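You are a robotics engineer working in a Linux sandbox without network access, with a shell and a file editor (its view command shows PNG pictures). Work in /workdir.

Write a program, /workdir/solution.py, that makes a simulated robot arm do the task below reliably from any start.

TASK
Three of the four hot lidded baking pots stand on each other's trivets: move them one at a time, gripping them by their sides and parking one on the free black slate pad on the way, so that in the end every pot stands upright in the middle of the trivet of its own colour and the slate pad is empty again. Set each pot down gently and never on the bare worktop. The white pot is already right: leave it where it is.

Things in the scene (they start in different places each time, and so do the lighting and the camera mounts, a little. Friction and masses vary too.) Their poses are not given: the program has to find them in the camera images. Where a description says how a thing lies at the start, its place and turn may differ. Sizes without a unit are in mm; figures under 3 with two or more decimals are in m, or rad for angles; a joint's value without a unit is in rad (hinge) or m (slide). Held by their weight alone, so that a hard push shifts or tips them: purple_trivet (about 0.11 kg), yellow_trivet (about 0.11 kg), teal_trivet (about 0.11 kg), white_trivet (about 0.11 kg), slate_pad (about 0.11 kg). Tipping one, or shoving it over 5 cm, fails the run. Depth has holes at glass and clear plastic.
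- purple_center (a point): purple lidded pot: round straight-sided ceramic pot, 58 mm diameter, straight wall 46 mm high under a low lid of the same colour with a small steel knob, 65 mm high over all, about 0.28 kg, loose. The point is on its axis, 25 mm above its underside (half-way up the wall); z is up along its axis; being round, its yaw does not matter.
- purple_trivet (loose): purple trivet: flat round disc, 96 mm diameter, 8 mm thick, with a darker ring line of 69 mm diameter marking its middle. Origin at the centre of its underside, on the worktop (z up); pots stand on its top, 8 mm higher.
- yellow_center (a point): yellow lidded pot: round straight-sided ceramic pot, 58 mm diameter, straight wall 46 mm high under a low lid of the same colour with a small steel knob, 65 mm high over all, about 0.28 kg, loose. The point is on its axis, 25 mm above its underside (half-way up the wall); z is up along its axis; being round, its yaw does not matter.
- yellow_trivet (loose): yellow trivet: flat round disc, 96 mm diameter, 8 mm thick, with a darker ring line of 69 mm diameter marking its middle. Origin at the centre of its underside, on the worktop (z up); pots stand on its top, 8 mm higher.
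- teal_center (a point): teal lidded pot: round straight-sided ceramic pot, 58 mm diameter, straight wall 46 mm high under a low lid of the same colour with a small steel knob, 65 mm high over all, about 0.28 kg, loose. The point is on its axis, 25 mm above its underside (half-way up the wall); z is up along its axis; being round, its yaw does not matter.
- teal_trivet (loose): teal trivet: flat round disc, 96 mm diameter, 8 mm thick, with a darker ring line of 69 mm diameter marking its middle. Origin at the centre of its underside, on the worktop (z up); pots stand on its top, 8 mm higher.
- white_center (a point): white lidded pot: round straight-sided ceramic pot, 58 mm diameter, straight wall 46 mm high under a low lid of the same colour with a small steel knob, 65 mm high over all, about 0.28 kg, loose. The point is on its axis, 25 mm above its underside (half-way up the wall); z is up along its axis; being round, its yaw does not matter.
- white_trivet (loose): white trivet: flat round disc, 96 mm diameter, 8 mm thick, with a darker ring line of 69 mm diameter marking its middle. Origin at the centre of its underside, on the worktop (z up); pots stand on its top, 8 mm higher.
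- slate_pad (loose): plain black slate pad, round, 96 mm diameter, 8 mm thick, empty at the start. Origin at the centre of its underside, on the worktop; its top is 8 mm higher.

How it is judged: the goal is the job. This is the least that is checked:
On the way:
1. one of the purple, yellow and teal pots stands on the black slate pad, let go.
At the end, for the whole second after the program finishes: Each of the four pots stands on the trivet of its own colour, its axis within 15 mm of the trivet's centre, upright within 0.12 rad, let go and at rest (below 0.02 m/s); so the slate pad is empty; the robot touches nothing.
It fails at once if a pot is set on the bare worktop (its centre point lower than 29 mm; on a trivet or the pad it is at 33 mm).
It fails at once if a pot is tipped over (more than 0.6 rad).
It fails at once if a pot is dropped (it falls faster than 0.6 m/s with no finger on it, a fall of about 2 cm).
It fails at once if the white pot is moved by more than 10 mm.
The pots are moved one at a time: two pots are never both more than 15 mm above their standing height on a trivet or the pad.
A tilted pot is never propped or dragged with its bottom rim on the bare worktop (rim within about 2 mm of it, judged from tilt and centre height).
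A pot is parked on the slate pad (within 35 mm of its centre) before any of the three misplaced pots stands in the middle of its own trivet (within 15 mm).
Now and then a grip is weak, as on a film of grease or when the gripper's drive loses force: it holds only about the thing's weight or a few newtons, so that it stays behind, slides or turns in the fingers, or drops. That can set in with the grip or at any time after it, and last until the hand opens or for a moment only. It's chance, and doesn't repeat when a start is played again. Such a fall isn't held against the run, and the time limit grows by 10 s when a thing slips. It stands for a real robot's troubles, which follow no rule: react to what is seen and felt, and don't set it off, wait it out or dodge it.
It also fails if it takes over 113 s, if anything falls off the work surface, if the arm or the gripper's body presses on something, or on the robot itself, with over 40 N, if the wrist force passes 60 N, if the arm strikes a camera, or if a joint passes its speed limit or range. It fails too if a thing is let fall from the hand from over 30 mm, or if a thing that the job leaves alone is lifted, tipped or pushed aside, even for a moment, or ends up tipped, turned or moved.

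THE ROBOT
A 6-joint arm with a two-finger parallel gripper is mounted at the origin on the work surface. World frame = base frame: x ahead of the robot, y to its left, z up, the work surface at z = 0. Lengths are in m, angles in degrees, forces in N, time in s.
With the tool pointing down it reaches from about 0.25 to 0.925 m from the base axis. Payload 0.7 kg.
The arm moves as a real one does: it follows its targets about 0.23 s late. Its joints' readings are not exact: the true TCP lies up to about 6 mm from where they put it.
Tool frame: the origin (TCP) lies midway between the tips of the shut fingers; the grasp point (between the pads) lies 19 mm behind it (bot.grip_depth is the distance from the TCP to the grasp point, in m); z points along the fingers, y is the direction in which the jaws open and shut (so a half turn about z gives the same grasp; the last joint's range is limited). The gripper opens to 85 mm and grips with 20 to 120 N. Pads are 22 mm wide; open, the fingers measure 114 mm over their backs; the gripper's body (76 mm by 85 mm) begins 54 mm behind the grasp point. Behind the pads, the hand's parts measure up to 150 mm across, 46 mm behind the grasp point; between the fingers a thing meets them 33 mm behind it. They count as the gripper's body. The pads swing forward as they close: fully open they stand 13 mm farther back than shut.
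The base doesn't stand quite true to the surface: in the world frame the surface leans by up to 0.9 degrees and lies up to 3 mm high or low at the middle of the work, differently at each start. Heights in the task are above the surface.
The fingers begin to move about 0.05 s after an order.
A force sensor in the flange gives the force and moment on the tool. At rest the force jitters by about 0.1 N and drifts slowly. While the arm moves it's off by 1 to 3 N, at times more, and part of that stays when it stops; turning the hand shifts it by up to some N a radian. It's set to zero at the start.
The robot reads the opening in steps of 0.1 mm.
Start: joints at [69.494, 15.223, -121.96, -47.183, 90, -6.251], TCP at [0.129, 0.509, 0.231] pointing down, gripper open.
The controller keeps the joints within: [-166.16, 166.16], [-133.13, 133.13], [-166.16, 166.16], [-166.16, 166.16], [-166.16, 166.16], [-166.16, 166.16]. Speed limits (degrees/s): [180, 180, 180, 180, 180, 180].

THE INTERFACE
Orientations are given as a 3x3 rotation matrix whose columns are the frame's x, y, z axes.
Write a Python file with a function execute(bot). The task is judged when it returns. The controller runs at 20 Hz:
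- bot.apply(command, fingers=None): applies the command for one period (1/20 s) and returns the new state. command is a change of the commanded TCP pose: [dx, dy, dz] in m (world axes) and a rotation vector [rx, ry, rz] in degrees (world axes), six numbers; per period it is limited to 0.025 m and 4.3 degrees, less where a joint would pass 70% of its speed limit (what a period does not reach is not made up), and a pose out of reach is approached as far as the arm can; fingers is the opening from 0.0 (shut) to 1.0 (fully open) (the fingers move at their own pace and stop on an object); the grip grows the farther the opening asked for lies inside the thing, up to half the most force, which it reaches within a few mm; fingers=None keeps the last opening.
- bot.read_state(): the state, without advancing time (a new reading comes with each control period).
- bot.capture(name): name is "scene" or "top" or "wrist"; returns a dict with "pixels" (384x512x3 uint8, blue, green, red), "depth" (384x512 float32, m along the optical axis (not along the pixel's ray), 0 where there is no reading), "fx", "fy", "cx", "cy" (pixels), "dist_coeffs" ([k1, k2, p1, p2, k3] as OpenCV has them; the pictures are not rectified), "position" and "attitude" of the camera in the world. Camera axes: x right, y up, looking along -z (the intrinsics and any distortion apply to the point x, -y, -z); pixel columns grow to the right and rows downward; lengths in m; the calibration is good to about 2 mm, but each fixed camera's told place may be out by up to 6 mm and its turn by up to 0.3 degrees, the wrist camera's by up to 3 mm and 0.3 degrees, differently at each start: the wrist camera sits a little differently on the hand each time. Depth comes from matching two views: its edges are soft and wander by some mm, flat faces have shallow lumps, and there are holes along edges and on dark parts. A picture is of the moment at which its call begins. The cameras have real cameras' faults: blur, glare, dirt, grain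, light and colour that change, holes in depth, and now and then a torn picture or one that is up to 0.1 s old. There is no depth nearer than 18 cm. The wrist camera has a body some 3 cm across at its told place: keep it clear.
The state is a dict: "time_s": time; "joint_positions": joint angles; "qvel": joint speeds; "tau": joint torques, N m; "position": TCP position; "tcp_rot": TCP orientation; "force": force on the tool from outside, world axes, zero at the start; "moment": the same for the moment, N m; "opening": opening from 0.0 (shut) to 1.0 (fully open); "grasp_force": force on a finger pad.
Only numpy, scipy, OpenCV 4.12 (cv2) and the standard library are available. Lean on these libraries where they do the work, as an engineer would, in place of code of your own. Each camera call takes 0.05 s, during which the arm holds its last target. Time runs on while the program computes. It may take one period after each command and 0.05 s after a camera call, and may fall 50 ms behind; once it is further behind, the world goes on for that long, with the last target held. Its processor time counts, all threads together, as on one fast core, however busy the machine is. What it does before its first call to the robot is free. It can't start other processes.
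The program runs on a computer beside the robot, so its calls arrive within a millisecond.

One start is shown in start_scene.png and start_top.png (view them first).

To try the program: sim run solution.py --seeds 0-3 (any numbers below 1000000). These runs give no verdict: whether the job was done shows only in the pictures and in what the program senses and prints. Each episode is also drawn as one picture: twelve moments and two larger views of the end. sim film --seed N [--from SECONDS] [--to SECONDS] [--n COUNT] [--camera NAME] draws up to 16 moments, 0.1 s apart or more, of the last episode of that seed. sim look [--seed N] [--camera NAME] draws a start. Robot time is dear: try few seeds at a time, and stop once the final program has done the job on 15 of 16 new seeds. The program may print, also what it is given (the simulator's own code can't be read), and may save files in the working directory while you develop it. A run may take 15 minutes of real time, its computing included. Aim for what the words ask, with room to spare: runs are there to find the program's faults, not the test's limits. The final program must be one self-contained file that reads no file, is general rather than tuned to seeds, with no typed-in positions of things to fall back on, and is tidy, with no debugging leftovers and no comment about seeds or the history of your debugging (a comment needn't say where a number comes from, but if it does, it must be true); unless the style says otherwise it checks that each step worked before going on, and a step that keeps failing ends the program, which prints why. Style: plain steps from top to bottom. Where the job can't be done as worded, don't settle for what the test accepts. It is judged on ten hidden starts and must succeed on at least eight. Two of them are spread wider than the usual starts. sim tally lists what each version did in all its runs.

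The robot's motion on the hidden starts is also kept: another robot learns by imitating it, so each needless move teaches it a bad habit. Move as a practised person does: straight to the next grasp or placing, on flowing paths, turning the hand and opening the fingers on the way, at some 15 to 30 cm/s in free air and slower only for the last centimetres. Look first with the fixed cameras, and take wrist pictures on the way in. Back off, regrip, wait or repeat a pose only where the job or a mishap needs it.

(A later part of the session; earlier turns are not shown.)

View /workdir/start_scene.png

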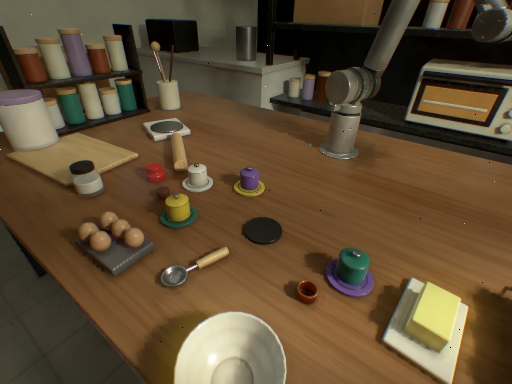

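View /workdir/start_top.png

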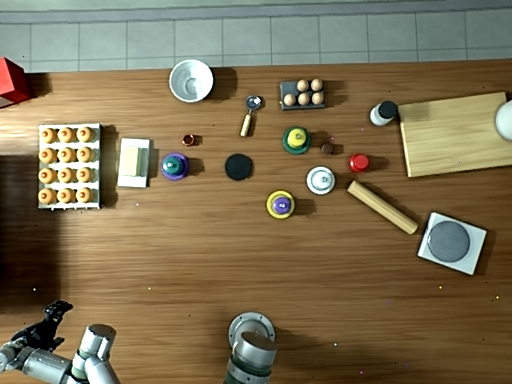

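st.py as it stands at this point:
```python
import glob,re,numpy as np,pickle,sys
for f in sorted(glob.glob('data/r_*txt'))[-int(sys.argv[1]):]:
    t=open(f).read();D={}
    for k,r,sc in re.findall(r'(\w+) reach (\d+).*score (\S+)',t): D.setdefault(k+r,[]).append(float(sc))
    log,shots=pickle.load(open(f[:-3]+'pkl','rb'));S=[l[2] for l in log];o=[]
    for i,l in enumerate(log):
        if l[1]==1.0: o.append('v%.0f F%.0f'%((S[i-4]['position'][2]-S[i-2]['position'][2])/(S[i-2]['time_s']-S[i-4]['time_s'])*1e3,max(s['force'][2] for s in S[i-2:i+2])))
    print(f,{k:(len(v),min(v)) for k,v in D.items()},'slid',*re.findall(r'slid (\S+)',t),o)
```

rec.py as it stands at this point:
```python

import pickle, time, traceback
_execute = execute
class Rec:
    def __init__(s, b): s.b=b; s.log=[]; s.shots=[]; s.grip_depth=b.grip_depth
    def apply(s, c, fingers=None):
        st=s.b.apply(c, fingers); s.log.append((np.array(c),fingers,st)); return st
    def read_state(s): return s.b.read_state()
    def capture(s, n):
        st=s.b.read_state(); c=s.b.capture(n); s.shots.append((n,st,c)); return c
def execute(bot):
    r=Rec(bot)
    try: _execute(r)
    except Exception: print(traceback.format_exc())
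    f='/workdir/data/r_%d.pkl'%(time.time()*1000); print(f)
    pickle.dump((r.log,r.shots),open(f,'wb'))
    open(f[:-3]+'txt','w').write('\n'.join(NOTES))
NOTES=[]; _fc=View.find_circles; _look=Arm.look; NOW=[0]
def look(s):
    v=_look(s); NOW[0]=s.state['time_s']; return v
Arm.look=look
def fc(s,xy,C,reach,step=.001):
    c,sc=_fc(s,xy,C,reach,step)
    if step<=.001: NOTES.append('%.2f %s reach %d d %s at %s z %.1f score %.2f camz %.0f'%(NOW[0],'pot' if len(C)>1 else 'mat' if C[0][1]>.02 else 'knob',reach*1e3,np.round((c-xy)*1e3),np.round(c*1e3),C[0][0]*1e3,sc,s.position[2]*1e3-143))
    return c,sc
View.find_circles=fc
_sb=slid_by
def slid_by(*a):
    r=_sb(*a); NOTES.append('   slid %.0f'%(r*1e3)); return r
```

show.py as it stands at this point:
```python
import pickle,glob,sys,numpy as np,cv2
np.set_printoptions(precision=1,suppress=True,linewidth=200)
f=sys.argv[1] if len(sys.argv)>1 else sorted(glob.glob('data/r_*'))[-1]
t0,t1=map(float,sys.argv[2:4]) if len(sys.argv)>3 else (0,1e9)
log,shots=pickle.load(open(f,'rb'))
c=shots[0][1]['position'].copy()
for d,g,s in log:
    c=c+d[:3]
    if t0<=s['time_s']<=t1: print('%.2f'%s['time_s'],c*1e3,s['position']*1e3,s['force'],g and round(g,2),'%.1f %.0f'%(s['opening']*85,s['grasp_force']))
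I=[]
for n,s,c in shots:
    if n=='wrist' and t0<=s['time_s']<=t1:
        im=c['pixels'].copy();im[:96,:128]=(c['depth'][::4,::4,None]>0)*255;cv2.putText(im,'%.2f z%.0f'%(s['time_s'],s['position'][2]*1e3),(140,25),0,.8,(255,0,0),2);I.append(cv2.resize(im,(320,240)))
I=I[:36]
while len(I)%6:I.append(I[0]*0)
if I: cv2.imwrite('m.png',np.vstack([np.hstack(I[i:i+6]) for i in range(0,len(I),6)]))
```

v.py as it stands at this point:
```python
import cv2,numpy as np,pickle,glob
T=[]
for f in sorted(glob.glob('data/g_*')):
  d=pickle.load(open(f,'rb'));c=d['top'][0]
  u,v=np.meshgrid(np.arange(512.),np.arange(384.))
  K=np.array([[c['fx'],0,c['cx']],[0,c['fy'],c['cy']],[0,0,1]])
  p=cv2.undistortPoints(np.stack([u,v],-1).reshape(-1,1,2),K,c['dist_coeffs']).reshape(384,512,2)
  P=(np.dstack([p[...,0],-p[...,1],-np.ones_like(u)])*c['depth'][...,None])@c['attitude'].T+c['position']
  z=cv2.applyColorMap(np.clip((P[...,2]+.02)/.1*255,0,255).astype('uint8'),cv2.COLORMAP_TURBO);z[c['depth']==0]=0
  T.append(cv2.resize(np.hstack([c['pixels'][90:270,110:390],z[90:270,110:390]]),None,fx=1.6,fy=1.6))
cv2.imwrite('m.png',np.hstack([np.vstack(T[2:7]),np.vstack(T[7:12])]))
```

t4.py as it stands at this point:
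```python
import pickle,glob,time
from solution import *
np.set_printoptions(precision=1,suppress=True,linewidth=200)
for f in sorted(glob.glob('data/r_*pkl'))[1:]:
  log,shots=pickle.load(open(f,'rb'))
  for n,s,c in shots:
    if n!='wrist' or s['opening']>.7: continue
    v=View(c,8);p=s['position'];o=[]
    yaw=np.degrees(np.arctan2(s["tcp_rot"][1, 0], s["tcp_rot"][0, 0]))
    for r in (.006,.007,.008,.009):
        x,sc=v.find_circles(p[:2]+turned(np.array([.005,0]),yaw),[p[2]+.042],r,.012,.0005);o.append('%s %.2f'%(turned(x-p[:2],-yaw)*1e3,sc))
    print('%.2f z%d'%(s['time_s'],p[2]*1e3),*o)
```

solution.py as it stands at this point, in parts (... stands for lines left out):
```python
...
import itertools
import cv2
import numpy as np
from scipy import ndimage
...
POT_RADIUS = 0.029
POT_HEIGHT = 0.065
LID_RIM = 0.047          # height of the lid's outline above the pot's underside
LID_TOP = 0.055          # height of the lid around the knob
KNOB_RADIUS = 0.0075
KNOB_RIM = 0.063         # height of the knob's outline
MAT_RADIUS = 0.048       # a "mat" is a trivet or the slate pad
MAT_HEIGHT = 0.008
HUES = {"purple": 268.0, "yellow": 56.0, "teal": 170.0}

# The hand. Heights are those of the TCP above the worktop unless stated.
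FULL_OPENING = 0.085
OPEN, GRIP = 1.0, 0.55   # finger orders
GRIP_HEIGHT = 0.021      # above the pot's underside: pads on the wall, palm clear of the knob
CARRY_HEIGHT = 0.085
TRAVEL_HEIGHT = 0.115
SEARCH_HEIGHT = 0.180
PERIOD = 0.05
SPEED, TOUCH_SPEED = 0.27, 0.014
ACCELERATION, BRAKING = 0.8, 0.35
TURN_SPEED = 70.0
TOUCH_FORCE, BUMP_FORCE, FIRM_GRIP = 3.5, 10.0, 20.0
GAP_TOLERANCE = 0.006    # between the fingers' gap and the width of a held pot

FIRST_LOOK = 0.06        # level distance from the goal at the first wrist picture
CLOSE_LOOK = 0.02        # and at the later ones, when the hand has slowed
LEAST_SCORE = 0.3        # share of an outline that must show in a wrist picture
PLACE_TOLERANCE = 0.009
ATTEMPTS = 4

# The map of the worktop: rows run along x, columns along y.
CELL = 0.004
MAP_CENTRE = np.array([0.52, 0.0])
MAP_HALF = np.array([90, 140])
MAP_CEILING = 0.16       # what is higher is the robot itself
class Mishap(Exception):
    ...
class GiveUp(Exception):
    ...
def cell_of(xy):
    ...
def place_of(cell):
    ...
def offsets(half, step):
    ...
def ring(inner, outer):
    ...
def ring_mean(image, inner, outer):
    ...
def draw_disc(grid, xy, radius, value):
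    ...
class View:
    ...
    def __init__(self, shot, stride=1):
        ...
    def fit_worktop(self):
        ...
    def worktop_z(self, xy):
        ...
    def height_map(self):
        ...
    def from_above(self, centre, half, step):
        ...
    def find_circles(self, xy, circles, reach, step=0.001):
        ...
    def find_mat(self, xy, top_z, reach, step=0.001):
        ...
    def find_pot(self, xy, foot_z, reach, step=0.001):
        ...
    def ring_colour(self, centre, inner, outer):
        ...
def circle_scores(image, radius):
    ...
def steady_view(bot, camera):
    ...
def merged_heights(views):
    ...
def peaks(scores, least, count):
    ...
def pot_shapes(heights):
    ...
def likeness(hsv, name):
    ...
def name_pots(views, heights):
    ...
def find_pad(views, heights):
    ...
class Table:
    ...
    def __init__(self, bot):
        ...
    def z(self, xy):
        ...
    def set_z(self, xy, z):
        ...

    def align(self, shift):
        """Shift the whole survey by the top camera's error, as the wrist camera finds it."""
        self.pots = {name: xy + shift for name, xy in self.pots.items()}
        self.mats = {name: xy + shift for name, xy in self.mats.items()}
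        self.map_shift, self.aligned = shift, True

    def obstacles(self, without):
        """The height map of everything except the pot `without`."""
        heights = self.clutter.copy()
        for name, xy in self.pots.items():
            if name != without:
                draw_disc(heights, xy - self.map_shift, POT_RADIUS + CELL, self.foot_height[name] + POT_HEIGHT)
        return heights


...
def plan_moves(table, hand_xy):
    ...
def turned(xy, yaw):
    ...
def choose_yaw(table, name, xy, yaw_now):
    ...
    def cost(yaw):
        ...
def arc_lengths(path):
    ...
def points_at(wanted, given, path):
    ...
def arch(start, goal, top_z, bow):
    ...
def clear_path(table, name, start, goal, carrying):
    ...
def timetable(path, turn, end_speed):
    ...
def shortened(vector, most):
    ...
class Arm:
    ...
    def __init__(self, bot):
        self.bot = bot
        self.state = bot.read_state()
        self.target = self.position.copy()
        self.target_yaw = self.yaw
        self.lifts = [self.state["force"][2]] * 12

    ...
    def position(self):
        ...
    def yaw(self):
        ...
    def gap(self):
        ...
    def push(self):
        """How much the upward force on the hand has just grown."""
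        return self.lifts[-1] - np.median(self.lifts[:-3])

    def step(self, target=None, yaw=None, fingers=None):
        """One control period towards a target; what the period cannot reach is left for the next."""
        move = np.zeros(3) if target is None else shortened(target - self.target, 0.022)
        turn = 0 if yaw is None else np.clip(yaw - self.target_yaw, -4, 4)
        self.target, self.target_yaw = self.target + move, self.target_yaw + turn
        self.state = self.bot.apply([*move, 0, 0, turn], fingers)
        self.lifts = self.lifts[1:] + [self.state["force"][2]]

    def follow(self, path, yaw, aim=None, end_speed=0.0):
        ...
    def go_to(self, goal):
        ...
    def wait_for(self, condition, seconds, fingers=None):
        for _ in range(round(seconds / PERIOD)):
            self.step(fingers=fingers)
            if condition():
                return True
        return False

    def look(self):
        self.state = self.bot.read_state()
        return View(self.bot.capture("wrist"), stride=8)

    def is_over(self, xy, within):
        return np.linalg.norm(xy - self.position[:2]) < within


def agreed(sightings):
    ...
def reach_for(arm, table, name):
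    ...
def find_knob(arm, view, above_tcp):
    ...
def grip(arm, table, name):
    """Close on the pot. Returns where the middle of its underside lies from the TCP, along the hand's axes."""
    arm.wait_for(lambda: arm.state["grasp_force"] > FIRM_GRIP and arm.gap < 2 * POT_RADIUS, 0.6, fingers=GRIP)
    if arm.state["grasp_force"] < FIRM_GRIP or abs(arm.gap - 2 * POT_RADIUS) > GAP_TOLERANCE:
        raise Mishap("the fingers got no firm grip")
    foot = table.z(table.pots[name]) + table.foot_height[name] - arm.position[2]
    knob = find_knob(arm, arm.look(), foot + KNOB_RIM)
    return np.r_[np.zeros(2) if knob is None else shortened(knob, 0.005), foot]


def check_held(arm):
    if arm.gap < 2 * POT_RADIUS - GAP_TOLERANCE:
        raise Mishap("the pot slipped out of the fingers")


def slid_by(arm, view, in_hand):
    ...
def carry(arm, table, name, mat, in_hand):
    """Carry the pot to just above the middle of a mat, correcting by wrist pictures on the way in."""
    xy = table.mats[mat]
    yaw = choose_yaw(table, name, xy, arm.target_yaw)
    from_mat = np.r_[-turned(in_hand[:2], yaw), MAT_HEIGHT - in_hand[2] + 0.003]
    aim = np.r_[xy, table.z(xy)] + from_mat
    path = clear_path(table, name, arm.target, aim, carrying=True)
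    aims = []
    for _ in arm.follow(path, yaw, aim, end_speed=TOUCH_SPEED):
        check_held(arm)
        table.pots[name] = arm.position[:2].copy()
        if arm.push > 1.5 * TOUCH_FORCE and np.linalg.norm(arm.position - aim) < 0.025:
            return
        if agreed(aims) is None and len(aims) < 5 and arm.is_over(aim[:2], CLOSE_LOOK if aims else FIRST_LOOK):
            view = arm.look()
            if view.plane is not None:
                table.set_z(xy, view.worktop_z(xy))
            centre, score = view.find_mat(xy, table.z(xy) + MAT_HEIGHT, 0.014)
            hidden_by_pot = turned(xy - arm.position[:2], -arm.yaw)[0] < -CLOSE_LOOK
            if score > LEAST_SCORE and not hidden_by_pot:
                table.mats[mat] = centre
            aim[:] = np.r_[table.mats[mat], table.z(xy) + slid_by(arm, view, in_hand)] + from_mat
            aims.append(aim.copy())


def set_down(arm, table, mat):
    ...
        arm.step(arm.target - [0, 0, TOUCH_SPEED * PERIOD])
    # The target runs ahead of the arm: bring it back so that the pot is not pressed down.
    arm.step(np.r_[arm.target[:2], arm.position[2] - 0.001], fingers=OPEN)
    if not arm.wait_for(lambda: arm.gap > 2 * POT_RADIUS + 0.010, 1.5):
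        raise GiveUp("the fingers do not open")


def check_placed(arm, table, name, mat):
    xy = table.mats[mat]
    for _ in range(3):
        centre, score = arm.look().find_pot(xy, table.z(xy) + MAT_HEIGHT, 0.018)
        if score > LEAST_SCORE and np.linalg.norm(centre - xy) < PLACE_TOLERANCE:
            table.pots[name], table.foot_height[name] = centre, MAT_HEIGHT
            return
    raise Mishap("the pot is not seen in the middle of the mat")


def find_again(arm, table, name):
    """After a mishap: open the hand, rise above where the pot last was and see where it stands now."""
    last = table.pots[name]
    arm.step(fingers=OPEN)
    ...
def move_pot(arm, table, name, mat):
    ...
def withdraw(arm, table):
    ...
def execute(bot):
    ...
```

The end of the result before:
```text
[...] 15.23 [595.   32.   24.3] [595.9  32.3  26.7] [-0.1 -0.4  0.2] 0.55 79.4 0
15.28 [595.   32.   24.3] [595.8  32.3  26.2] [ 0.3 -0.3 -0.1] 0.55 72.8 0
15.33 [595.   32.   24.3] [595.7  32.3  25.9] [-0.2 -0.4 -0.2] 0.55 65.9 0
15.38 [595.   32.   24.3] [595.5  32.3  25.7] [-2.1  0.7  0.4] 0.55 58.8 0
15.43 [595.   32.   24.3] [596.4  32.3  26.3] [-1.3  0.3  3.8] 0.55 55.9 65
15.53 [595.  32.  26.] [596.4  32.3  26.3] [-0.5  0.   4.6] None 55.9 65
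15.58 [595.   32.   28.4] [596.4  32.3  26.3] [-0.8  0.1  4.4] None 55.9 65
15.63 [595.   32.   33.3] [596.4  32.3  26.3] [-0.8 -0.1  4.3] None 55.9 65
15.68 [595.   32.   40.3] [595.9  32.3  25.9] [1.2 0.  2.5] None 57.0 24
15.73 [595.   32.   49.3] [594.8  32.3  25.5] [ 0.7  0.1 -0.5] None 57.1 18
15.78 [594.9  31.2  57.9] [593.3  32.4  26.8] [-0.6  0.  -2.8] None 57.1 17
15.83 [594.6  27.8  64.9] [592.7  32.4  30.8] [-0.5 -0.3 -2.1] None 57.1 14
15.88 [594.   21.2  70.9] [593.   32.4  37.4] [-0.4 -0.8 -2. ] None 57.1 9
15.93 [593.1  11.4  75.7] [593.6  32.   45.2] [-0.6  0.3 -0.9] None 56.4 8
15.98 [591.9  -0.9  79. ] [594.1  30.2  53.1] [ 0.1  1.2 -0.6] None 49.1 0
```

```bash
cd /workdir; cat > inj.py <<'E'

_carry=carry; _step=Arm.step; PLAN={}; Q=[]; TRIG=[None]; FAULTS=[(.09,[.70,.55]),(.06,[.75]*4+[.55]),(.13,[.75]*4+[.55]),(.085,[.75]*4+[.55])]
def carry(arm,table,name,mat,ih):
    TRIG[0]=None
    if (name,mat) not in PLAN: PLAN[name,mat]=1; TRIG[0]=(table.mats[mat],*FAULTS[len(PLAN)-1])
    return _carry(arm,table,name,mat,ih)
def step(s,target=None,yaw=None,fingers=None):
    if TRIG[0] and s.is_over(TRIG[0][0],TRIG[0][1]): Q[:]=TRIG[0][2]; TRIG[0]=None; print('inject',s.state['time_s'])
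    if fingers is not None: Q.clear()
    _step(s,target,yaw,Q.pop(0) if Q else fingers)
Arm.step=step
E
cat solution.py rec.py inj.py > dev_drop.py; sim run dev_drop.py --seeds 4; python3 st.py 1; cat $(ls data/r_*txt | tail -1)
```

```text
seed 4: stopped at 22.13 s: the program stopped with an error, or used up its computing time (22.13 s, 0.08 s of it while the program computed)
  peaks (forces smoothed over 0.04 s; joint_speed as a share of its limit): {'wrist_N': 28.0, 'joint_speed': 0.31}
  printed:
    Traceback (most recent call last):
      File "/workdir/dev_drop.py", line 671, in execute
        pickle.dump((r.log,r.shots),open(f,'wb'))
        ~~~~~~~~~~~^^^^^^^^^^^^^^^^^^^^^^^^^^^^^^
    OSError: [Errno 27] File too large
    inject 4.5333
    The yellow pot stands on the slate mat, 5 mm from its middle.
    inject 9.5833
    Moving the teal pot: the pot is not seen in the middle of the mat.
    Moving the teal pot: the pot is not seen in the middle of the mat.
    Moving the teal pot: the pot is not seen in the middle of the mat.
    Moving the teal pot: the pot is not seen in the middle of the mat.
    Stopped: the teal pot is not on the teal mat after 4 attempts.
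    /workdir/data/r_1799218547349.pkl
seed 4 drawn, picture: /workdir/pics/film_20_4.png
1 run
data/r_1799217914684.txt {'pot26': (12, 0.49), 'mat24': (12, 0.51), 'knob11': (14, 0.69), 'mat14': (9, 0.15), 'pot18': (4, 0.47), 'pot10': (1, 0.66)} slid 1 1 1 0 0 0 0 0 0 ['v15 F12', 'v15 F9', 'v-144 F0', 'v15 F5', 'v15 F6']
2.03 pot reach 26 d [-10.  -7.] at [450. 333.] z 3.0 score 0.53 camz 130
2.03 mat reach 24 d [-6.  0.] at [450. 334.] z 3.0 score 0.59 camz 130
2.18 pot reach 26 d [-10.  -7.] at [450. 333.] z 3.1 score 0.63 camz 111
2.18 mat reach 24 d [-7.  0.] at [449. 334.] z 3.1 score 0.71 camz 111
3.13 knob reach 11 d [ 1. -5.] at [453. 333.] z 66.1 score 0.75 camz 27
4.38 mat reach 14 d [ 1. -2.] at [528. 132.] z 3.5 score 0.15 camz 79
4.38 knob reach 11 d [ 0. -4.] at [508. 183.] z 118.6 score 0.74 camz 79
   slid 1
4.58 mat reach 14 d [-2.  2.] at [525. 136.] z 3.6 score 0.39 camz 71
4.58 knob reach 11 d [ 0. -4.] at [522. 149.] z 110.4 score 0.74 camz 71
   slid 1
4.68 mat reach 14 d [-2.  2.] at [525. 136.] z 3.7 score 0.45 camz 59
4.68 knob reach 11 d [ 0. -4.] at [524. 141.] z 98.7 score 0.74 camz 59
   slid 1
5.58 pot reach 18 d [0. 0.] at [525. 136.] z 3.7 score 0.61 camz 25
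7.53 pot reach 26 d [0. 2.] at [ 573. -230.] z 4.5 score 0.55 camz 114
7.53 mat reach 24 d [-1.  1.] at [ 572. -229.] z 4.5 score 0.70 camz 114
7.73 pot reach 26 d [ 0. -1.] at [ 573. -233.] z 4.7 score 0.51 camz 105
7.73 mat reach 24 d [-1. -1.] at [ 572. -231.] z 4.7 score 0.62 camz 105
7.83 pot reach 26 d [0. 0.] at [ 573. -232.] z 4.8 score 0.51 camz 86
7.83 mat reach 24 d [-1. -1.] at [ 572. -231.] z 4.8 score 0.66 camz 86
8.63 knob reach 11 d [ 0. -4.] at [ 575. -232.] z 67.8 score 0.73 camz 28
11.33 mat reach 14 d [-1.  2.] at [448. 336.] z 3.3 score 0.64 camz 83
11.33 knob reach 11 d [ 0. -4.] at [444. 280.] z 123.0 score 0.83 camz 83
   slid 0
11.53 mat reach 14 d [0. 1.] at [449. 335.] z 3.3 score 0.60 camz 72
11.53 knob reach 11 d [ 0. -4.] at [449. 317.] z 111.6 score 0.83 camz 72
   slid 0
12.48 pot reach 18 d [2. 2.] at [451. 337.] z 3.3 score 0.56 camz 25
14.33 pot reach 26 d [ 1. -5.] at [598.  27.] z 3.1 score 0.52 camz 113
14.33 mat reach 24 d [ -1. -21.] at [600.  13.] z 3.1 score 0.51 camz 113
14.58 pot reach 26 d [-2.  0.] at [595.  32.] z 3.2 score 0.60 camz 90
14.58 mat reach 24 d [-2. -1.] at [599.  33.] z 3.2 score 0.71 camz 90
14.68 pot reach 26 d [-2.  0.] at [595.  32.] z 3.3 score 0.60 camz 73
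14.68 mat reach 24 d [-2. -1.] at [599.  33.] z 3.3 score 0.68 camz 73
15.43 knob reach 11 d [ 0. -5.] at [598.  32.] z 66.3 score 0.77 camz 27
15.43 pot reach 10 d [1. 4.] at [597.  32.] z 2.9 score 0.66 camz 175
17.38 pot reach 26 d [ 0. -1.] at [597.  31.] z 2.5 score 0.67 camz 175
17.38 mat reach 24 d [-1.  1.] at [598.  34.] z 3.2 score 0.88 camz 175
17.48 pot reach 26 d [ 0. -1.] at [597.  31.] z 2.5 score 0.66 camz 176
17.48 mat reach 24 d [-1.  1.] at [598.  34.] z 3.2 score 0.87 camz 176
18.88 knob reach 11 d [ 0. -5.] at [599.  30.] z 65.5 score 0.76 camz 26
20.33 mat reach 14 d [-10. -14.] at [ 562. -245.] z 4.6 score 0.43 camz 83
20.33 knob reach 11 d [ 0. -6.] at [ 576. -179.] z 122.6 score 0.76 camz 83
   slid 0
20.53 mat reach 14 d [0. 1.] at [ 572. -230.] z 4.8 score 0.45 camz 71
20.53 knob reach 11 d [ 0. -6.] at [ 572. -215.] z 110.7 score 0.69 camz 71
   slid 0
21.48 pot reach 18 d [1. 0.] at [ 573. -230.] z 4.8 score 0.47 camz 26
23.43 pot reach 26 d [0. 4.] at [525. 140.] z 3.8 score 0.66 camz 113
23.43 mat reach 24 d [-1.  1.] at [524. 137.] z 3.8 score 0.73 camz 113
23.63 pot reach 26 d [0. 6.] at [525. 142.] z 3.8 score 0.49 camz 102
23.63 mat reach 24 d [0. 3.] at [525. 139.] z 3.8 score 0.53 camz 102
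24.53 knob reach 11 d [-1. -9.] at [526. 137.] z 66.8 score 0.74 camz 27
25.48 mat reach 14 d [ 6. -5.] at [604.  29.] z 3.1 score 0.29 camz 78
25.48 knob reach 11 d [-0. -9.] at [568.  77.] z 117.8 score 0.73 camz 78
   slid 0
25.68 mat reach 14 d [1. 0.] at [599.  34.] z 3.2 score 0.45 camz 67
25.68 knob reach 11 d [-0. -9.] at [589.  48.] z 106.8 score 0.74 camz 67
   slid 0
26.58 pot reach 18 d [ 0. -2.] at [599.  32.] z 3.2 score 0.50 camz 25
```

```bash
cd /workdir; sim film --seed 4 --from 9.5 --to 14 --n 16 --camera wrist
```

View /workdir/pics/film_20_4.png

```text
picture: /workdir/pics/part_0_4.png
```

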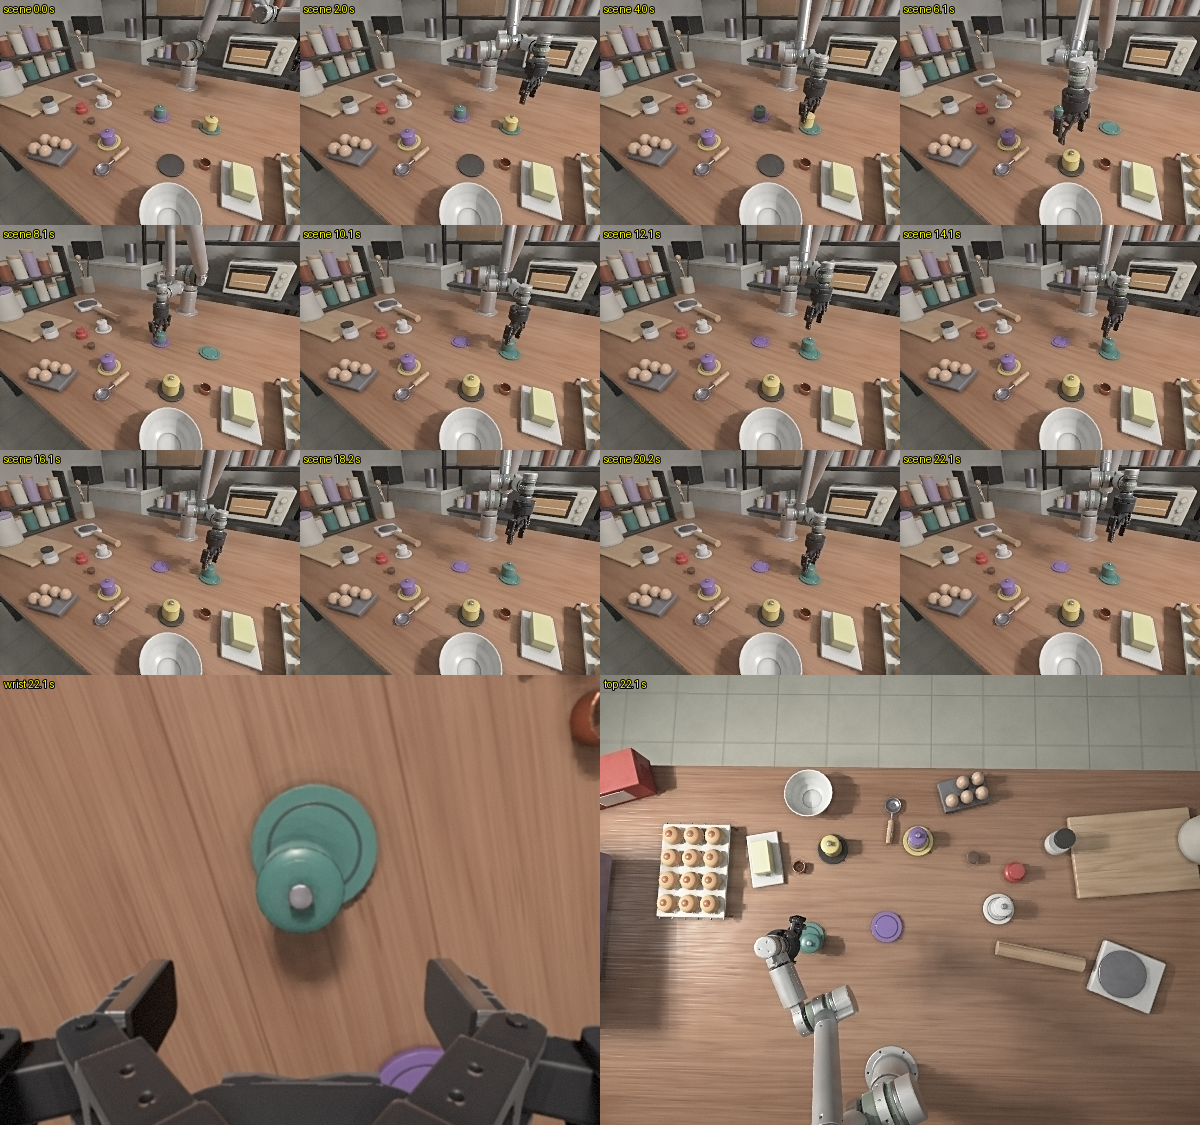

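```bash
cd /workdir; rm data/r_1799218547349.pkl; python3 - <<'E'
s=open('solution.py').read()
def rep(a,b):
    global s
    assert s.count(a)==1,a
    s=s.replace(a,b)
rep("    aims = []\n","    aims, lifted = [], False\n")
rep("        if arm.push > 1.5 * TOUCH_FORCE and np.linalg.norm(arm.position - aim) < 0.025:\n            return\n",
"""        lifted = lifted or arm.position[2] > path[0, 2] + 0.025
        if lifted and arm.push > 1.5 * TOUCH_FORCE and np.linalg.norm(arm.position - aim) < 0.025:
            return
""")
open('solution.py','w').write(s)
r=open('rec.py').read()
r=r.replace("s.shots.append((n,st,c))","s.shots.append((n,st,dict(c,depth=c['depth'][::4,::4].copy())))").replace("pickle.dump((r.log,r.shots)","pickle.dump((r.log,[(n,st,dict(c,pixels=cv2.imencode('.jpg',c['pixels'])[1])) for n,st,c in r.shots])")
open('rec.py','w').write(r)
r=open('show.py').read()
r=r.replace("c['pixels'].copy()","cv2.imdecode(c['pixels'],1)").replace("[::4,::4,None]","[...,None]")
open('show.py','w').write(r)
E
sed -i 's/(.09,\[.70,.55\])/(.12,[.72,.72,.55])/' inj.py
cat solution.py rec.py inj.py > dev_drop.py; sim run dev_drop.py --seeds 4; python3 st.py 1; grep -v "mat reach 24" $(ls data/r_*txt | tail -1)
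```

```text
seed 4: ran (44.83 s, 0.07 s of it while the program computed)
  peaks (forces smoothed over 0.04 s; joint_speed as a share of its limit): {'wrist_N': 23.31, 'joint_speed': 0.33}
  printed:
    inject 4.425
    Moving the yellow pot: the pot slipped out of the fingers.
    The yellow pot stands on the slate mat, 5 mm from its middle.
    inject 13.825
    Moving the teal pot: the pot is not seen in the middle of the mat.
    The teal pot stands on the teal mat, 3 mm from its middle.
    inject 23.825
    Moving the purple pot: the pot slipped out of the fingers.
    Moving the purple pot: the pot slipped out of the fingers.
    The purple pot stands on the purple mat, 5 mm from its middle.
    inject 37.325
    Moving the yellow pot: the pot slipped out of the fingers.
    The yellow pot stands on the yellow mat, 7 mm from its middle.
    /workdir/data/r_1799218654879.pkl
seed 4 drawn, picture: /workdir/pics/film_21_4.png
1 run
data/r_1799218654879.txt {'pot26': (19, 0.47), 'mat24': (19, 0.63), 'knob11': (24, 0.24), 'mat14': (15, 0.36), 'pot10': (5, 0.49), 'pot18': (7, 0.26)} slid 3 1 0 1 8 0 0 0 1 1 1 0 0 0 0 ['v6 F1', 'v37 F4', 'v82 F31', 'v95 F31', 'v15 F12', 'v16 F1', 'v-161 F1', 'v32 F11', 'v70 F1', 'v23 F4']
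1.98 pot reach 26 d [0. 1.] at [400. 265.] z 6.0 score 0.58 camz 134
2.17 pot reach 26 d [1. 0.] at [401. 264.] z 6.0 score 0.63 camz 110
3.12 knob reach 11 d [-1. -4.] at [402. 265.] z 69.0 score 0.84 camz 29
4.62 mat reach 14 d [4. 1.] at [678. 200.] z 2.3 score 0.51 camz 83
4.62 knob reach 11 d [ 7. -4.] at [629. 212.] z 122.4 score 0.31 camz 83
   slid 3
4.62 pot reach 10 d [-1.  3.] at [603. 211.] z -0.1 score 0.51 camz 175
6.33 pot reach 26 d [1. 0.] at [604. 211.] z -0.2 score 0.52 camz 175
6.42 pot reach 26 d [1. 0.] at [604. 211.] z -0.2 score 0.52 camz 175
7.88 knob reach 11 d [-5. -2.] at [601. 214.] z 62.8 score 0.82 camz 24
8.62 mat reach 14 d [4. 1.] at [679. 200.] z 2.3 score 0.36 camz 72
8.62 knob reach 11 d [-4. -2.] at [621. 213.] z 111.4 score 0.83 camz 72
   slid 1
8.88 mat reach 14 d [2. 1.] at [677. 200.] z 2.5 score 0.52 camz 70
8.88 knob reach 11 d [-5. -2.] at [662. 207.] z 109.7 score 0.82 camz 70
   slid 0
9.53 pot reach 18 d [ 5. -1.] at [682. 199.] z 2.5 score 0.65 camz 29
11.22 pot reach 26 d [ 7. -5.] at [439.  24.] z 6.9 score 0.55 camz 112
11.43 pot reach 26 d [ 3. -8.] at [435.  21.] z 6.7 score 0.61 camz 101
11.53 pot reach 26 d [ 5. -7.] at [437.  22.] z 6.6 score 0.62 camz 88
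12.38 knob reach 11 d [-1. -3.] at [439.  23.] z 69.6 score 0.83 camz 30
13.72 mat reach 14 d [-1.  4.] at [395. 267.] z 5.9 score 0.67 camz 82
13.72 knob reach 11 d [-1. -3.] at [405. 204.] z 122.3 score 0.84 camz 82
   slid 1
13.97 mat reach 14 d [0. 2.] at [396. 265.] z 6.0 score 0.64 camz 69
13.97 knob reach 11 d [0. 2.] at [398. 253.] z 108.7 score 0.81 camz 69
   slid 8
14.18 pot reach 18 d [-18. -13.] at [378. 252.] z 6.0 score 0.39 camz 53
14.22 pot reach 18 d [5. 9.] at [401. 274.] z 6.0 score 0.27 camz 52
14.28 pot reach 18 d [-1. 18.] at [395. 283.] z 6.0 score 0.26 camz 50
14.28 pot reach 10 d [5. 5.] at [377. 245.] z 6.6 score 0.58 camz 178
15.78 pot reach 26 d [-1.  1.] at [376. 246.] z 6.2 score 0.59 camz 178
16.18 pot reach 26 d [-1.  1.] at [376. 246.] z 6.2 score 0.59 camz 160
17.32 knob reach 11 d [-1. -3.] at [377. 248.] z 69.2 score 0.85 camz 30
17.43 mat reach 14 d [1. 1.] at [395. 264.] z 5.7 score 0.55 camz 30
17.43 knob reach 11 d [-1. -3.] at [377. 248.] z 69.2 score 0.85 camz 30
   slid 0
18.02 mat reach 14 d [2. 1.] at [396. 264.] z 6.0 score 0.60 camz 72
18.02 knob reach 11 d [-1. -3.] at [383. 250.] z 112.3 score 0.85 camz 72
   slid 0
19.18 pot reach 18 d [2. 2.] at [398. 266.] z 6.0 score 0.57 camz 28
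21.43 pot reach 26 d [1. 1.] at [709. -62.] z 2.8 score 0.47 camz 116
21.62 pot reach 26 d [ 1. -1.] at [709. -64.] z 2.9 score 0.62 camz 103
22.52 knob reach 11 d [-1. -4.] at [710. -64.] z 65.9 score 0.77 camz 26
24.07 mat reach 14 d [-12.   3.] at [422.  28.] z 6.9 score 0.57 camz 81
24.07 knob reach 11 d [-11.  -8.] at [475.   3.] z 120.7 score 0.24 camz 81
   slid 0
24.07 pot reach 10 d [3. 4.] at [499.   0.] z 2.2 score 0.51 camz 179
25.82 pot reach 26 d [-1.  0.] at [498.   0.] z 2.1 score 0.52 camz 179
25.93 pot reach 26 d [-1.  0.] at [498.   0.] z 2.2 score 0.52 camz 179
27.62 knob reach 11 d [ 3. -6.] at [504.  -2.] z 65.2 score 0.72 camz 26
27.62 pot reach 10 d [3. 3.] at [499.  -1.] z 2.0 score 0.49 camz 179
29.68 pot reach 26 d [-2.  1.] at [497.   0.] z 2.3 score 0.51 camz 178
29.77 pot reach 26 d [-2.  1.] at [497.   0.] z 2.2 score 0.52 camz 178
31.48 knob reach 11 d [ 3. -6.] at [503.  -2.] z 65.2 score 0.72 camz 26
32.17 mat reach 14 d [-1.  1.] at [431.  26.] z 6.9 score 0.52 camz 73
32.17 knob reach 11 d [ 4. -5.] at [486.   2.] z 112.8 score 0.71 camz 73
   slid 1
32.42 mat reach 14 d [-5.  3.] at [427.  28.] z 6.6 score 0.52 camz 76
32.42 knob reach 11 d [ 4. -5.] at [449.  17.] z 115.4 score 0.72 camz 76
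   slid 1
32.52 mat reach 14 d [0. 1.] at [432.  26.] z 6.5 score 0.56 camz 66
32.52 knob reach 11 d [ 4. -5.] at [440.  21.] z 106.0 score 0.72 camz 66
   slid 1
33.17 pot reach 18 d [-5.  1.] at [427.  27.] z 6.5 score 0.51 camz 33
34.88 pot reach 26 d [3. 3.] at [685. 202.] z 2.2 score 0.65 camz 117
35.08 pot reach 26 d [2. 2.] at [684. 201.] z 2.4 score 0.54 camz 104
35.98 knob reach 11 d [-1. -5.] at [685. 200.] z 65.4 score 0.84 camz 26
37.42 mat reach 14 d [-14.  -3.] at [693. -71.] z 3.1 score 0.44 camz 82
37.42 knob reach 11 d [-1. -5.] at [701. -13.] z 121.5 score 0.82 camz 82
   slid 0
37.62 mat reach 14 d [0. 2.] at [707. -66.] z 3.0 score 0.59 camz 73
37.62 knob reach 11 d [ -6. -10.] at [700. -55.] z 112.4 score 0.28 camz 73
   slid 0
37.62 pot reach 10 d [3. 2.] at [691.   6.] z -0.6 score 0.59 camz 175
39.27 pot reach 26 d [ 0. -1.] at [691.   5.] z -0.9 score 0.59 camz 176
39.88 pot reach 26 d [ 1. -1.] at [692.   5.] z -1.0 score 0.52 camz 125
40.88 knob reach 11 d [-2. -1.] at [692.   8.] z 62.0 score 0.82 camz 22
41.62 mat reach 14 d [-14.  12.] at [693. -56.] z 3.0 score 0.37 camz 73
41.62 knob reach 11 d [-2. -1.] at [696. -14.] z 112.9 score 0.81 camz 73
   slid 0
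41.83 mat reach 14 d [0. 1.] at [707. -67.] z 3.1 score 0.47 camz 77
41.83 knob reach 11 d [-2. -2.] at [705. -50.] z 116.4 score 0.81 camz 77
   slid 0
42.58 pot reach 18 d [ 3. -6.] at [710. -73.] z 3.1 score 0.53 camz 29
```

```bash
cd /workdir; f=data/r_1799218654879.pkl; python3 show.py $f 13.7 14.5; echo; python3 show.py $f 27.4 28.3; echo;python3 show.py $f 32.4 33.2; python3 show.py $f 23 43 >/dev/null
```

View /workdir/m.png

```text
13.72 [397.1 253.6  71.3] [404.9 203.4  82.3] [ 0.4  0.1 -2.3] None 56.1 64
13.82 [394.6 265.9  59.2] [401.5 225.2  79.5] [ 0.7  0.7 -2.8] None 56.1 64
13.88 [394.5 266.6  52.8] [399.6 233.5  76.9] [ 0.1  0.4 -2.6] 0.75 56.1 64
13.93 [394.5 266.6  47.3] [398.  241.2  73.2] [0.1 0.1 0.5] 0.75 61.8 0
13.97 [394.5 266.6  42.6] [397.2 248.1  68.7] [0.1 1.2 1.3] 0.75 63.7 0
14.07 [395.  265.6  39.8] [395.5 256.8  57.7] [1.4 0.7 5.2] 0.75 63.8 2
14.12 [395.  265.6  56.7] [396.6 260.1  54.4] [-0.9  3.4 31.3] 1.0 63.8 16
14.18 [395.  265.6  56.7] [398.2 262.4  52.6] [ 0.9  3.2 22.1] None 69.6 11
14.38 [395.  265.6  56.7] [394. 262.  52.] [0.3 0.1 0.2] 1.0 85.0 0
14.43 [395.  265.6  58.4] [394.1 262.6  53.4] [ 0.5 -0.2  0.3] None 85.0 0
14.47 [395.  265.6  60.8] [394.4 263.3  54.6] [ 0.4 -0.1  0.4] None 85.0 0

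27.43 [498.   -0.   23.2] [499.7  -0.   25.4] [1.1 0.  6.6] 0.55 58.2 62
27.48 [498.   -0.   23.2] [499.7  -0.   25.4] [1.2 0.  6.7] 0.55 58.2 62
27.52 [498.   -0.   23.2] [499.7  -0.   25.4] [ 1.1 -0.   6.6] 0.55 58.2 62
27.57 [498.   -0.   23.2] [499.7  -0.   25.4] [ 1.3 -0.1  6.6] 0.55 58.2 62
27.62 [498.   -0.   23.2] [499.7  -0.   25.4] [1.4 0.1 6.6] 0.55 58.2 62
27.73 [498.   -0.   24.9] [499.7  -0.   25.4] [ 1.1 -0.2  6.8] None 58.2 62
27.77 [498.   -0.   27.3] [499.7  -0.   25.4] [ 1.1 -0.1  6.5] None 58.2 62
27.82 [498.   -0.   32.2] [499.7  -0.   25.4] [ 1.2 -0.1  6.8] None 58.2 62
27.88 [498.   -0.   39.2] [499.7  -0.   25.4] [ 1.8 -0.1  6. ] None 58.2 62
27.93 [498.   -0.   48.2] [499.    0.1  25.6] [ 1.2  0.2 -0.1] None 58.1 62
27.98 [497.6   0.1  58.8] [497.1   0.3  26.8] [-0.1  0.2 -4.2] None 58.1 63
28.02 [495.2   1.1  67.8] [496.2   0.4  30.8] [-0.3  0.3 -4.3] None 58.1 63
28.07 [490.6   2.8  74.5] [496.3   0.4  37.2] [-0.1  0.7 -3.9] None 58.1 63
28.12 [483.7   5.5  79.4] [496.6   0.3  45.2] [ 5.2  0.9 -3.4] None 55.8 57
28.18 [474.    9.2  82.4] [495.4   0.5  53.3] [ 1.1  0.6 -2.7] None 55.5 38
28.23 [463.   13.5  83.2] [493.2   0.7  61.2] [ 0.5  0.  -0.2] None 50.4 0
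28.27 [463.   13.5  83.2] [489.2   1.3  68.2] [ 1.2 -0.7  0.6] 1.0 46.9 0

32.42 [427.   27.6  50.6] [444.4  17.9  75.5] [-0.2  0.4 -1.4] None 58.1 63
32.52 [423.4  29.4  41.2] [435.1  21.7  66.2] [-0.9  0.3 -2.5] None 58.1 63
32.62 [427.2  27.9  35.8] [430.1  23.7  56.5] [-0.2  0.3 -1.5] None 58.1 63
32.67 [428.   27.6  34.3] [428.2  24.5  51.9] [-0.1  0.5 -2.2] None 58.1 63
32.73 [428.   27.6  33.7] [427.1  24.9  47.6] [ 0.4  0.2 -2.1] None 58.1 63
32.77 [428.   27.6  33. ] [427.1  25.   43.8] [ 0.4  0.1 -2. ] None 58.1 63
32.83 [428.   27.6  32.3] [427.   25.2  40.7] [-0.1  0.5 -2.2] None 58.1 63
32.88 [428.   27.6  31.6] [426.9  25.5  38.3] [-0.2 -0.  -2.3] None 58.1 63
32.92 [428.   27.6  30.9] [426.7  26.   36.5] [ 0.  -0.3 -2.4] None 58.1 63
32.98 [428.   27.6  30.2] [426.7  26.4  35.1] [ 0.1 -0.  -2.3] None 58.1 63
33.02 [428.   27.6  29.5] [426.9  26.8  34.2] [-1.7  0.3  5.7] None 58.1 63
33.08 [428.   27.6  33.2] [427.6  27.1  34. ] [-2.5  0.  10.9] 1.0 58.1 63
33.12 [428.   27.6  33.2] [427.2  27.3  32.9] [-0.1  0.3 -0.5] None 64.0 0
33.17 [428.   27.6  33.2] [427.   27.5  32.5] [0.2 0.3 0. ] None 70.9 0
```

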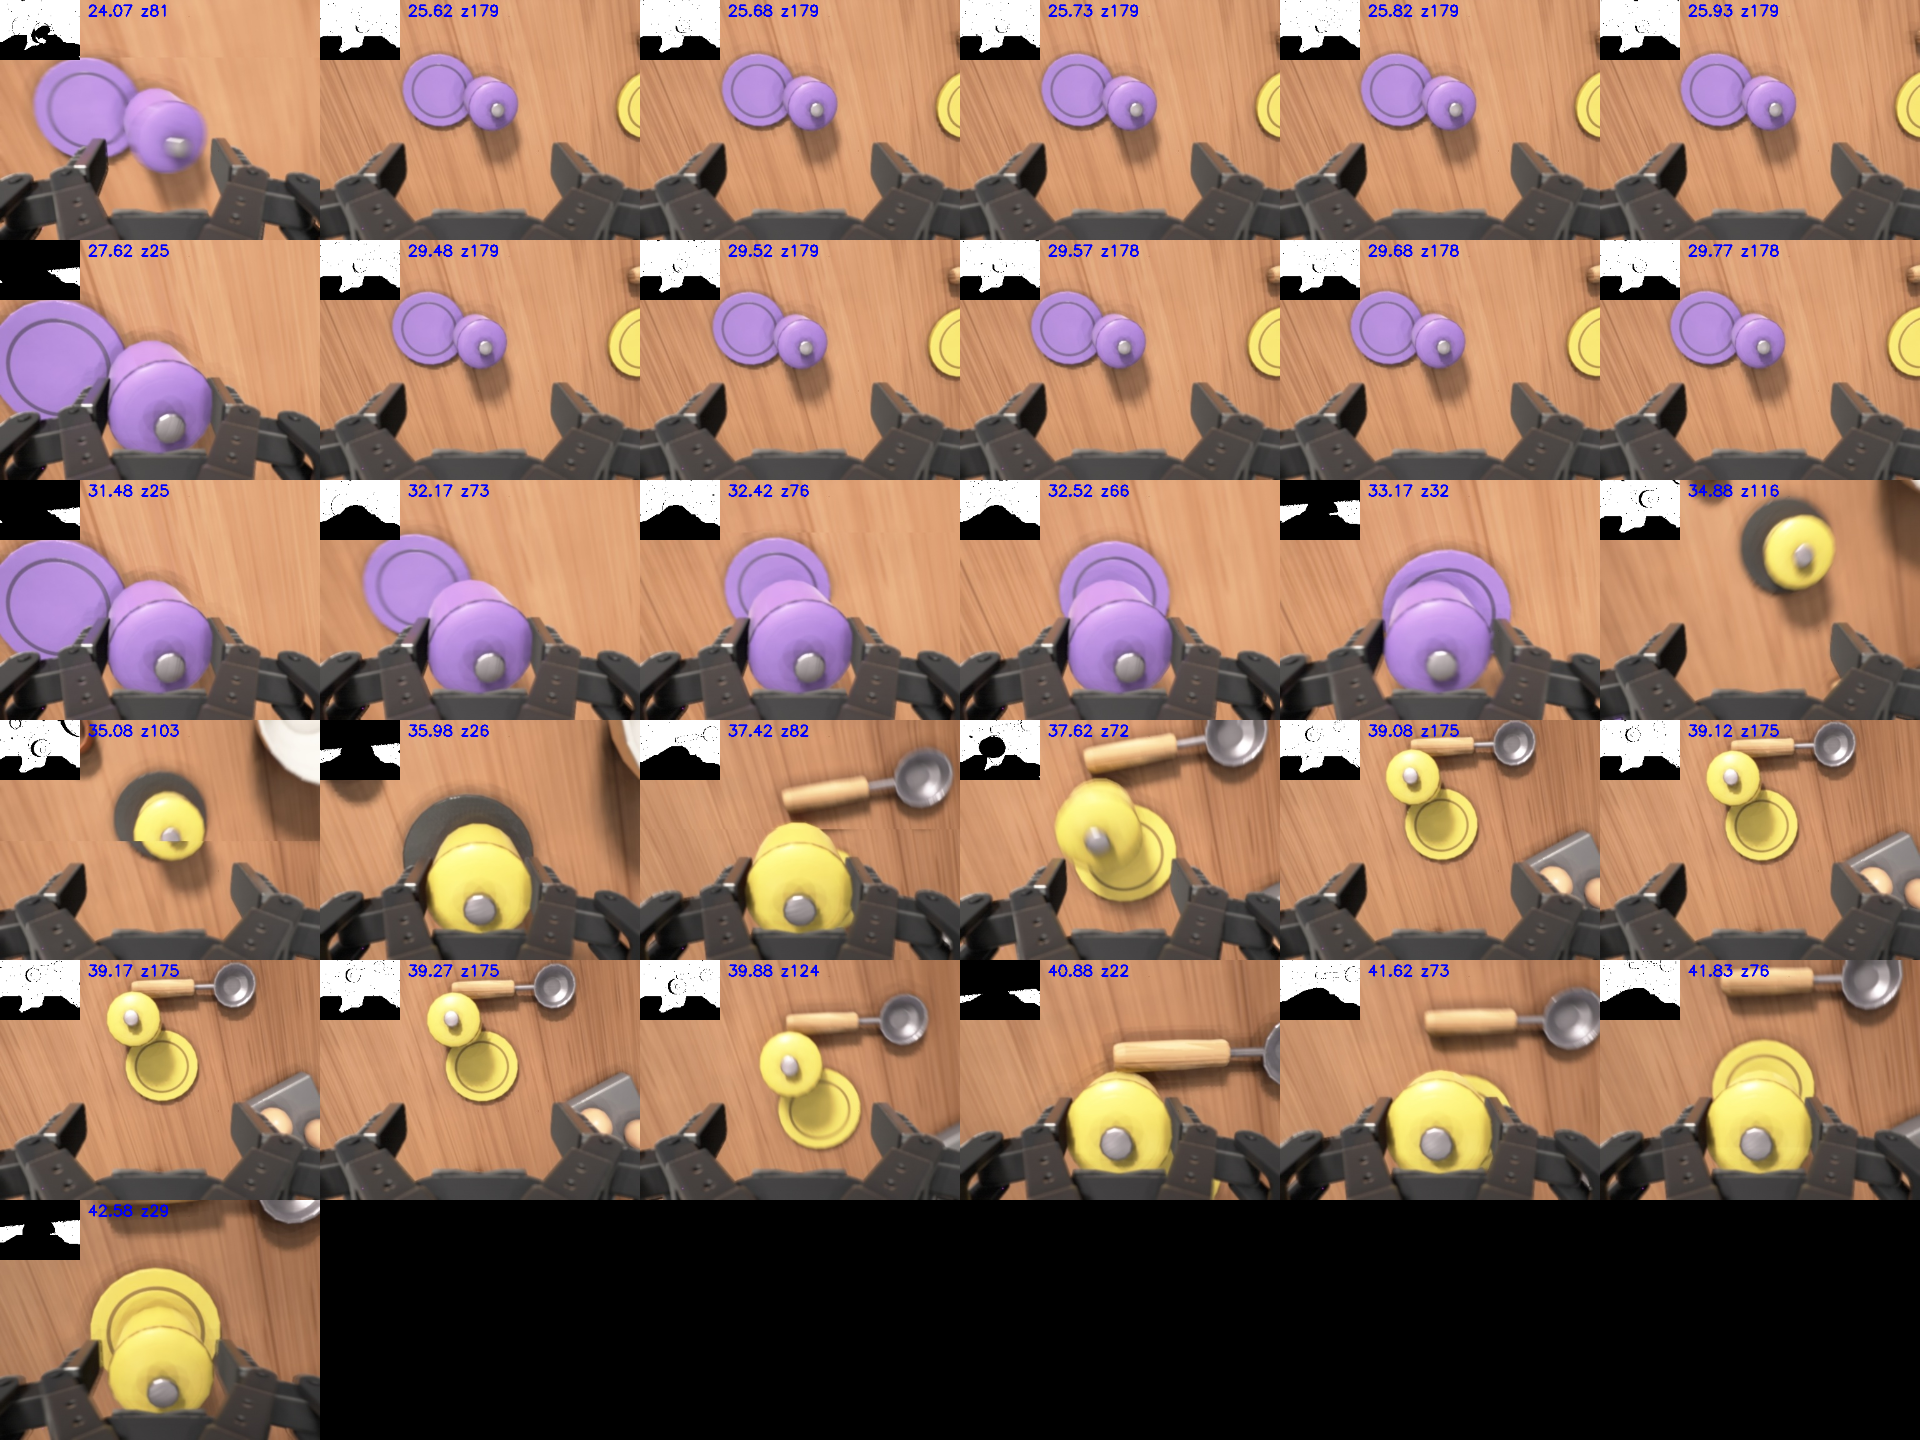

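```bash
cd /workdir; python3 - <<'E'
s=open('solution.py').read()
def rep(a,b):
    global s
    assert s.count(a)==1,a
    s=s.replace(a,b)
def span(a,b,new):
    global s
    i=s.index(a);j=s.index(b,i);s=s[:i]+new+s[j:]
span('    arm.wait_for(lambda: arm.state["grasp_force"] > FIRM_GRIP','        raise Mishap("the fingers got','''    def firm():
        return arm.state["grasp_force"] > FIRM_GRIP and abs(arm.gap - 2 * POT_RADIUS) < GAP_TOLERANCE

    if not arm.wait_for(firm, 0.6, fingers=GRIP):
''')
rep("else shortened(knob, 0.005), foot]","else knob, foot]")
rep("    from_mat = np.r_[-turned(in_hand[:2], yaw),","    # The offset in the hand is trusted only so far, since the knob of a leaning pot overstates it.\n    from_mat = np.r_[-turned(shortened(in_hand[:2], 0.003), yaw),")
rep('"""Close on the pot. Returns where the middle of its underside lies from the TCP, along the hand\'s axes."""','"""Close on the pot. Returns, from the TCP, its knob\'s level offset in the hand and its underside\'s height."""')
rep("    if arm.gap < 2 * POT_RADIUS - GAP_TOLERANCE:\n","    pads_free = all(state[\"grasp_force\"] < 0.3 for state in arm.recent[-2:])\n    if pads_free or arm.gap < 2 * POT_RADIUS - GAP_TOLERANCE:\n")
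rep('self.lifts = [self.state["force"][2]] * 12','self.recent = [self.state] * 12')
rep('        return self.lifts[-1] - np.median(self.lifts[:-3])','        upward = [state["force"][2] for state in self.recent]\n        return upward[-1] - np.median(upward[:-3])')
rep('self.lifts = self.lifts[1:] + [self.state["force"][2]]','self.recent = self.recent[1:] + [self.state]')
rep("< 0.025:\n            return\n","< 0.025:\n            # An early touch: stop here, and leave it to set_down to feel whether it lasts.\n            arm.step(np.r_[arm.target[:2], arm.position[2]])\n            arm.step()\n            return\n")
span("            centre, score = view.find_mat(xy, table.z(xy) + MAT_HEIGHT, 0.014)","            aim[:] = np.r_[table.mats","""            if arm.is_over(aim[:2], CLOSE_LOOK):
                table.update_mat(view, mat)
""")
rep("    def obstacles(",'''    def update_mat(self, view, mat):
        xy = self.mats[mat]
        centre, score = view.find_mat(xy, self.z(xy) + MAT_HEIGHT, 0.013)
        if score > LEAST_SCORE:
            self.mats[mat] = centre

    def obstacles(''')
span("def check_placed","            table.pots[name], table.foot_height[name] = centre, MAT_HEIGHT",'''def check_placed(arm, table, name, mat):
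    """See that the pot, let go, stands in the middle of the mat."""
    xy = table.mats[mat]
    for _ in range(3):
        view = arm.look()
        table.update_mat(view, mat)
        centre, score = view.find_pot(xy, table.z(xy) + MAT_HEIGHT, 0.018)
        if score > LEAST_SCORE and np.linalg.norm(centre - table.mats[mat]) < PLACE_TOLERANCE:
''')
rep("    def look(self):\n        self.state = self.bot.read_state()\n",'    def look(self):\n        """A wrist picture; the state is brought up to its moment."""\n        self.state = self.bot.read_state()\n')
rep("# The hand. Heights are those of the TCP above the worktop unless stated.","# The hand (m, s, degrees, N). Heights are those of the TCP above the worktop unless stated.")
rep("FIRST_LOOK = 0.06 ","# Looking and checking.\nFIRST_LOOK = 0.06 ")
open('solution.py','w').write(s)
E
cat > t5.py <<'E'
import pickle,glob,copy
from solution import *
class B:
    def __init__(s,d): s.d=d;s.i=0
    def capture(s,n): s.i+=1; return s.d[n][s.i%3]
for f in sorted(glob.glob('data/g_*')):
    d=pickle.load(open(f,'rb'));T=Table(B(d));o=[]
    for n,xy in list(T.pots.items())+[('pad',T.mats['slate'])]:
      for off in (0,9):
        e=copy.deepcopy(d)
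        for c in e['top']:
            q=c['attitude'].T@(np.r_[xy,.05]-c['position']);cv2.circle(c['depth'],(int(c['cx']+c['fx']*q[0]/-q[2])+off,int(c['cy']-c['fy']*q[1]/-q[2])),12,0,-1)
        try: U=Table(B(e));o.append('%d'%(1e3*max([np.linalg.norm(U.pots[k]-T.pots[k]) for k in T.pots]+[np.linalg.norm(U.mats[k]-T.mats[k]) for k in T.mats])))
        except GiveUp as g:o.append(str(g))
    print(o)
for f in sorted(glob.glob('data/r_*pkl'))[:4]:
    log,_=pickle.load(open(f,'rb'));F=np.array([l[2]['force'][2] for l in log]);z=np.array([l[2]['position'][2] for l in log])
    print('max free-air push',max(F[i]-np.median(F[i-11:i-2]) for i in range(12,len(F)) if z[i-11:i+1].min()>.036))
E
python3 t5.py
```

```text
['4', '5', '5', '5', '8', '5', '8', '4', '0', '0']
['4', '5', '5', '0', '5', '3', '5', '5', '0', '0']
['4', '0', '4', '0', '4', '0', '5', '4', '0', '0']
['8', '11', '5', '8', '8', '4', '12', '8', '0', '0']
['4', '4', '0', '4', '3', '3', '5', '8', '3', '0']
['5', '8', '4', '4', '5', '4', '4', '4', '2', '2']
['0', '0', '0', '4', '0', '4', '0', '4', '0', '0']
['5', '5', '4', '0', '0', '5', '4', '5', '0', '0']
['0', '0', '4', '4', '0', '5', '4', '0', '0', '0']
['7', '3', '8', '4', '8', '4', '8', '8', '0', '0']
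['5', '4', '0', '5', '4', '5', '5', '4', '0', '0']
['4', '5', '0', '0', '3', '0', '0', '5', '0', '0']
max free-air push 1.5527404649508398
max free-air push 1.5075264666979917
max free-air push 1.6905808681388272
max free-air push 2.141638754195354
```

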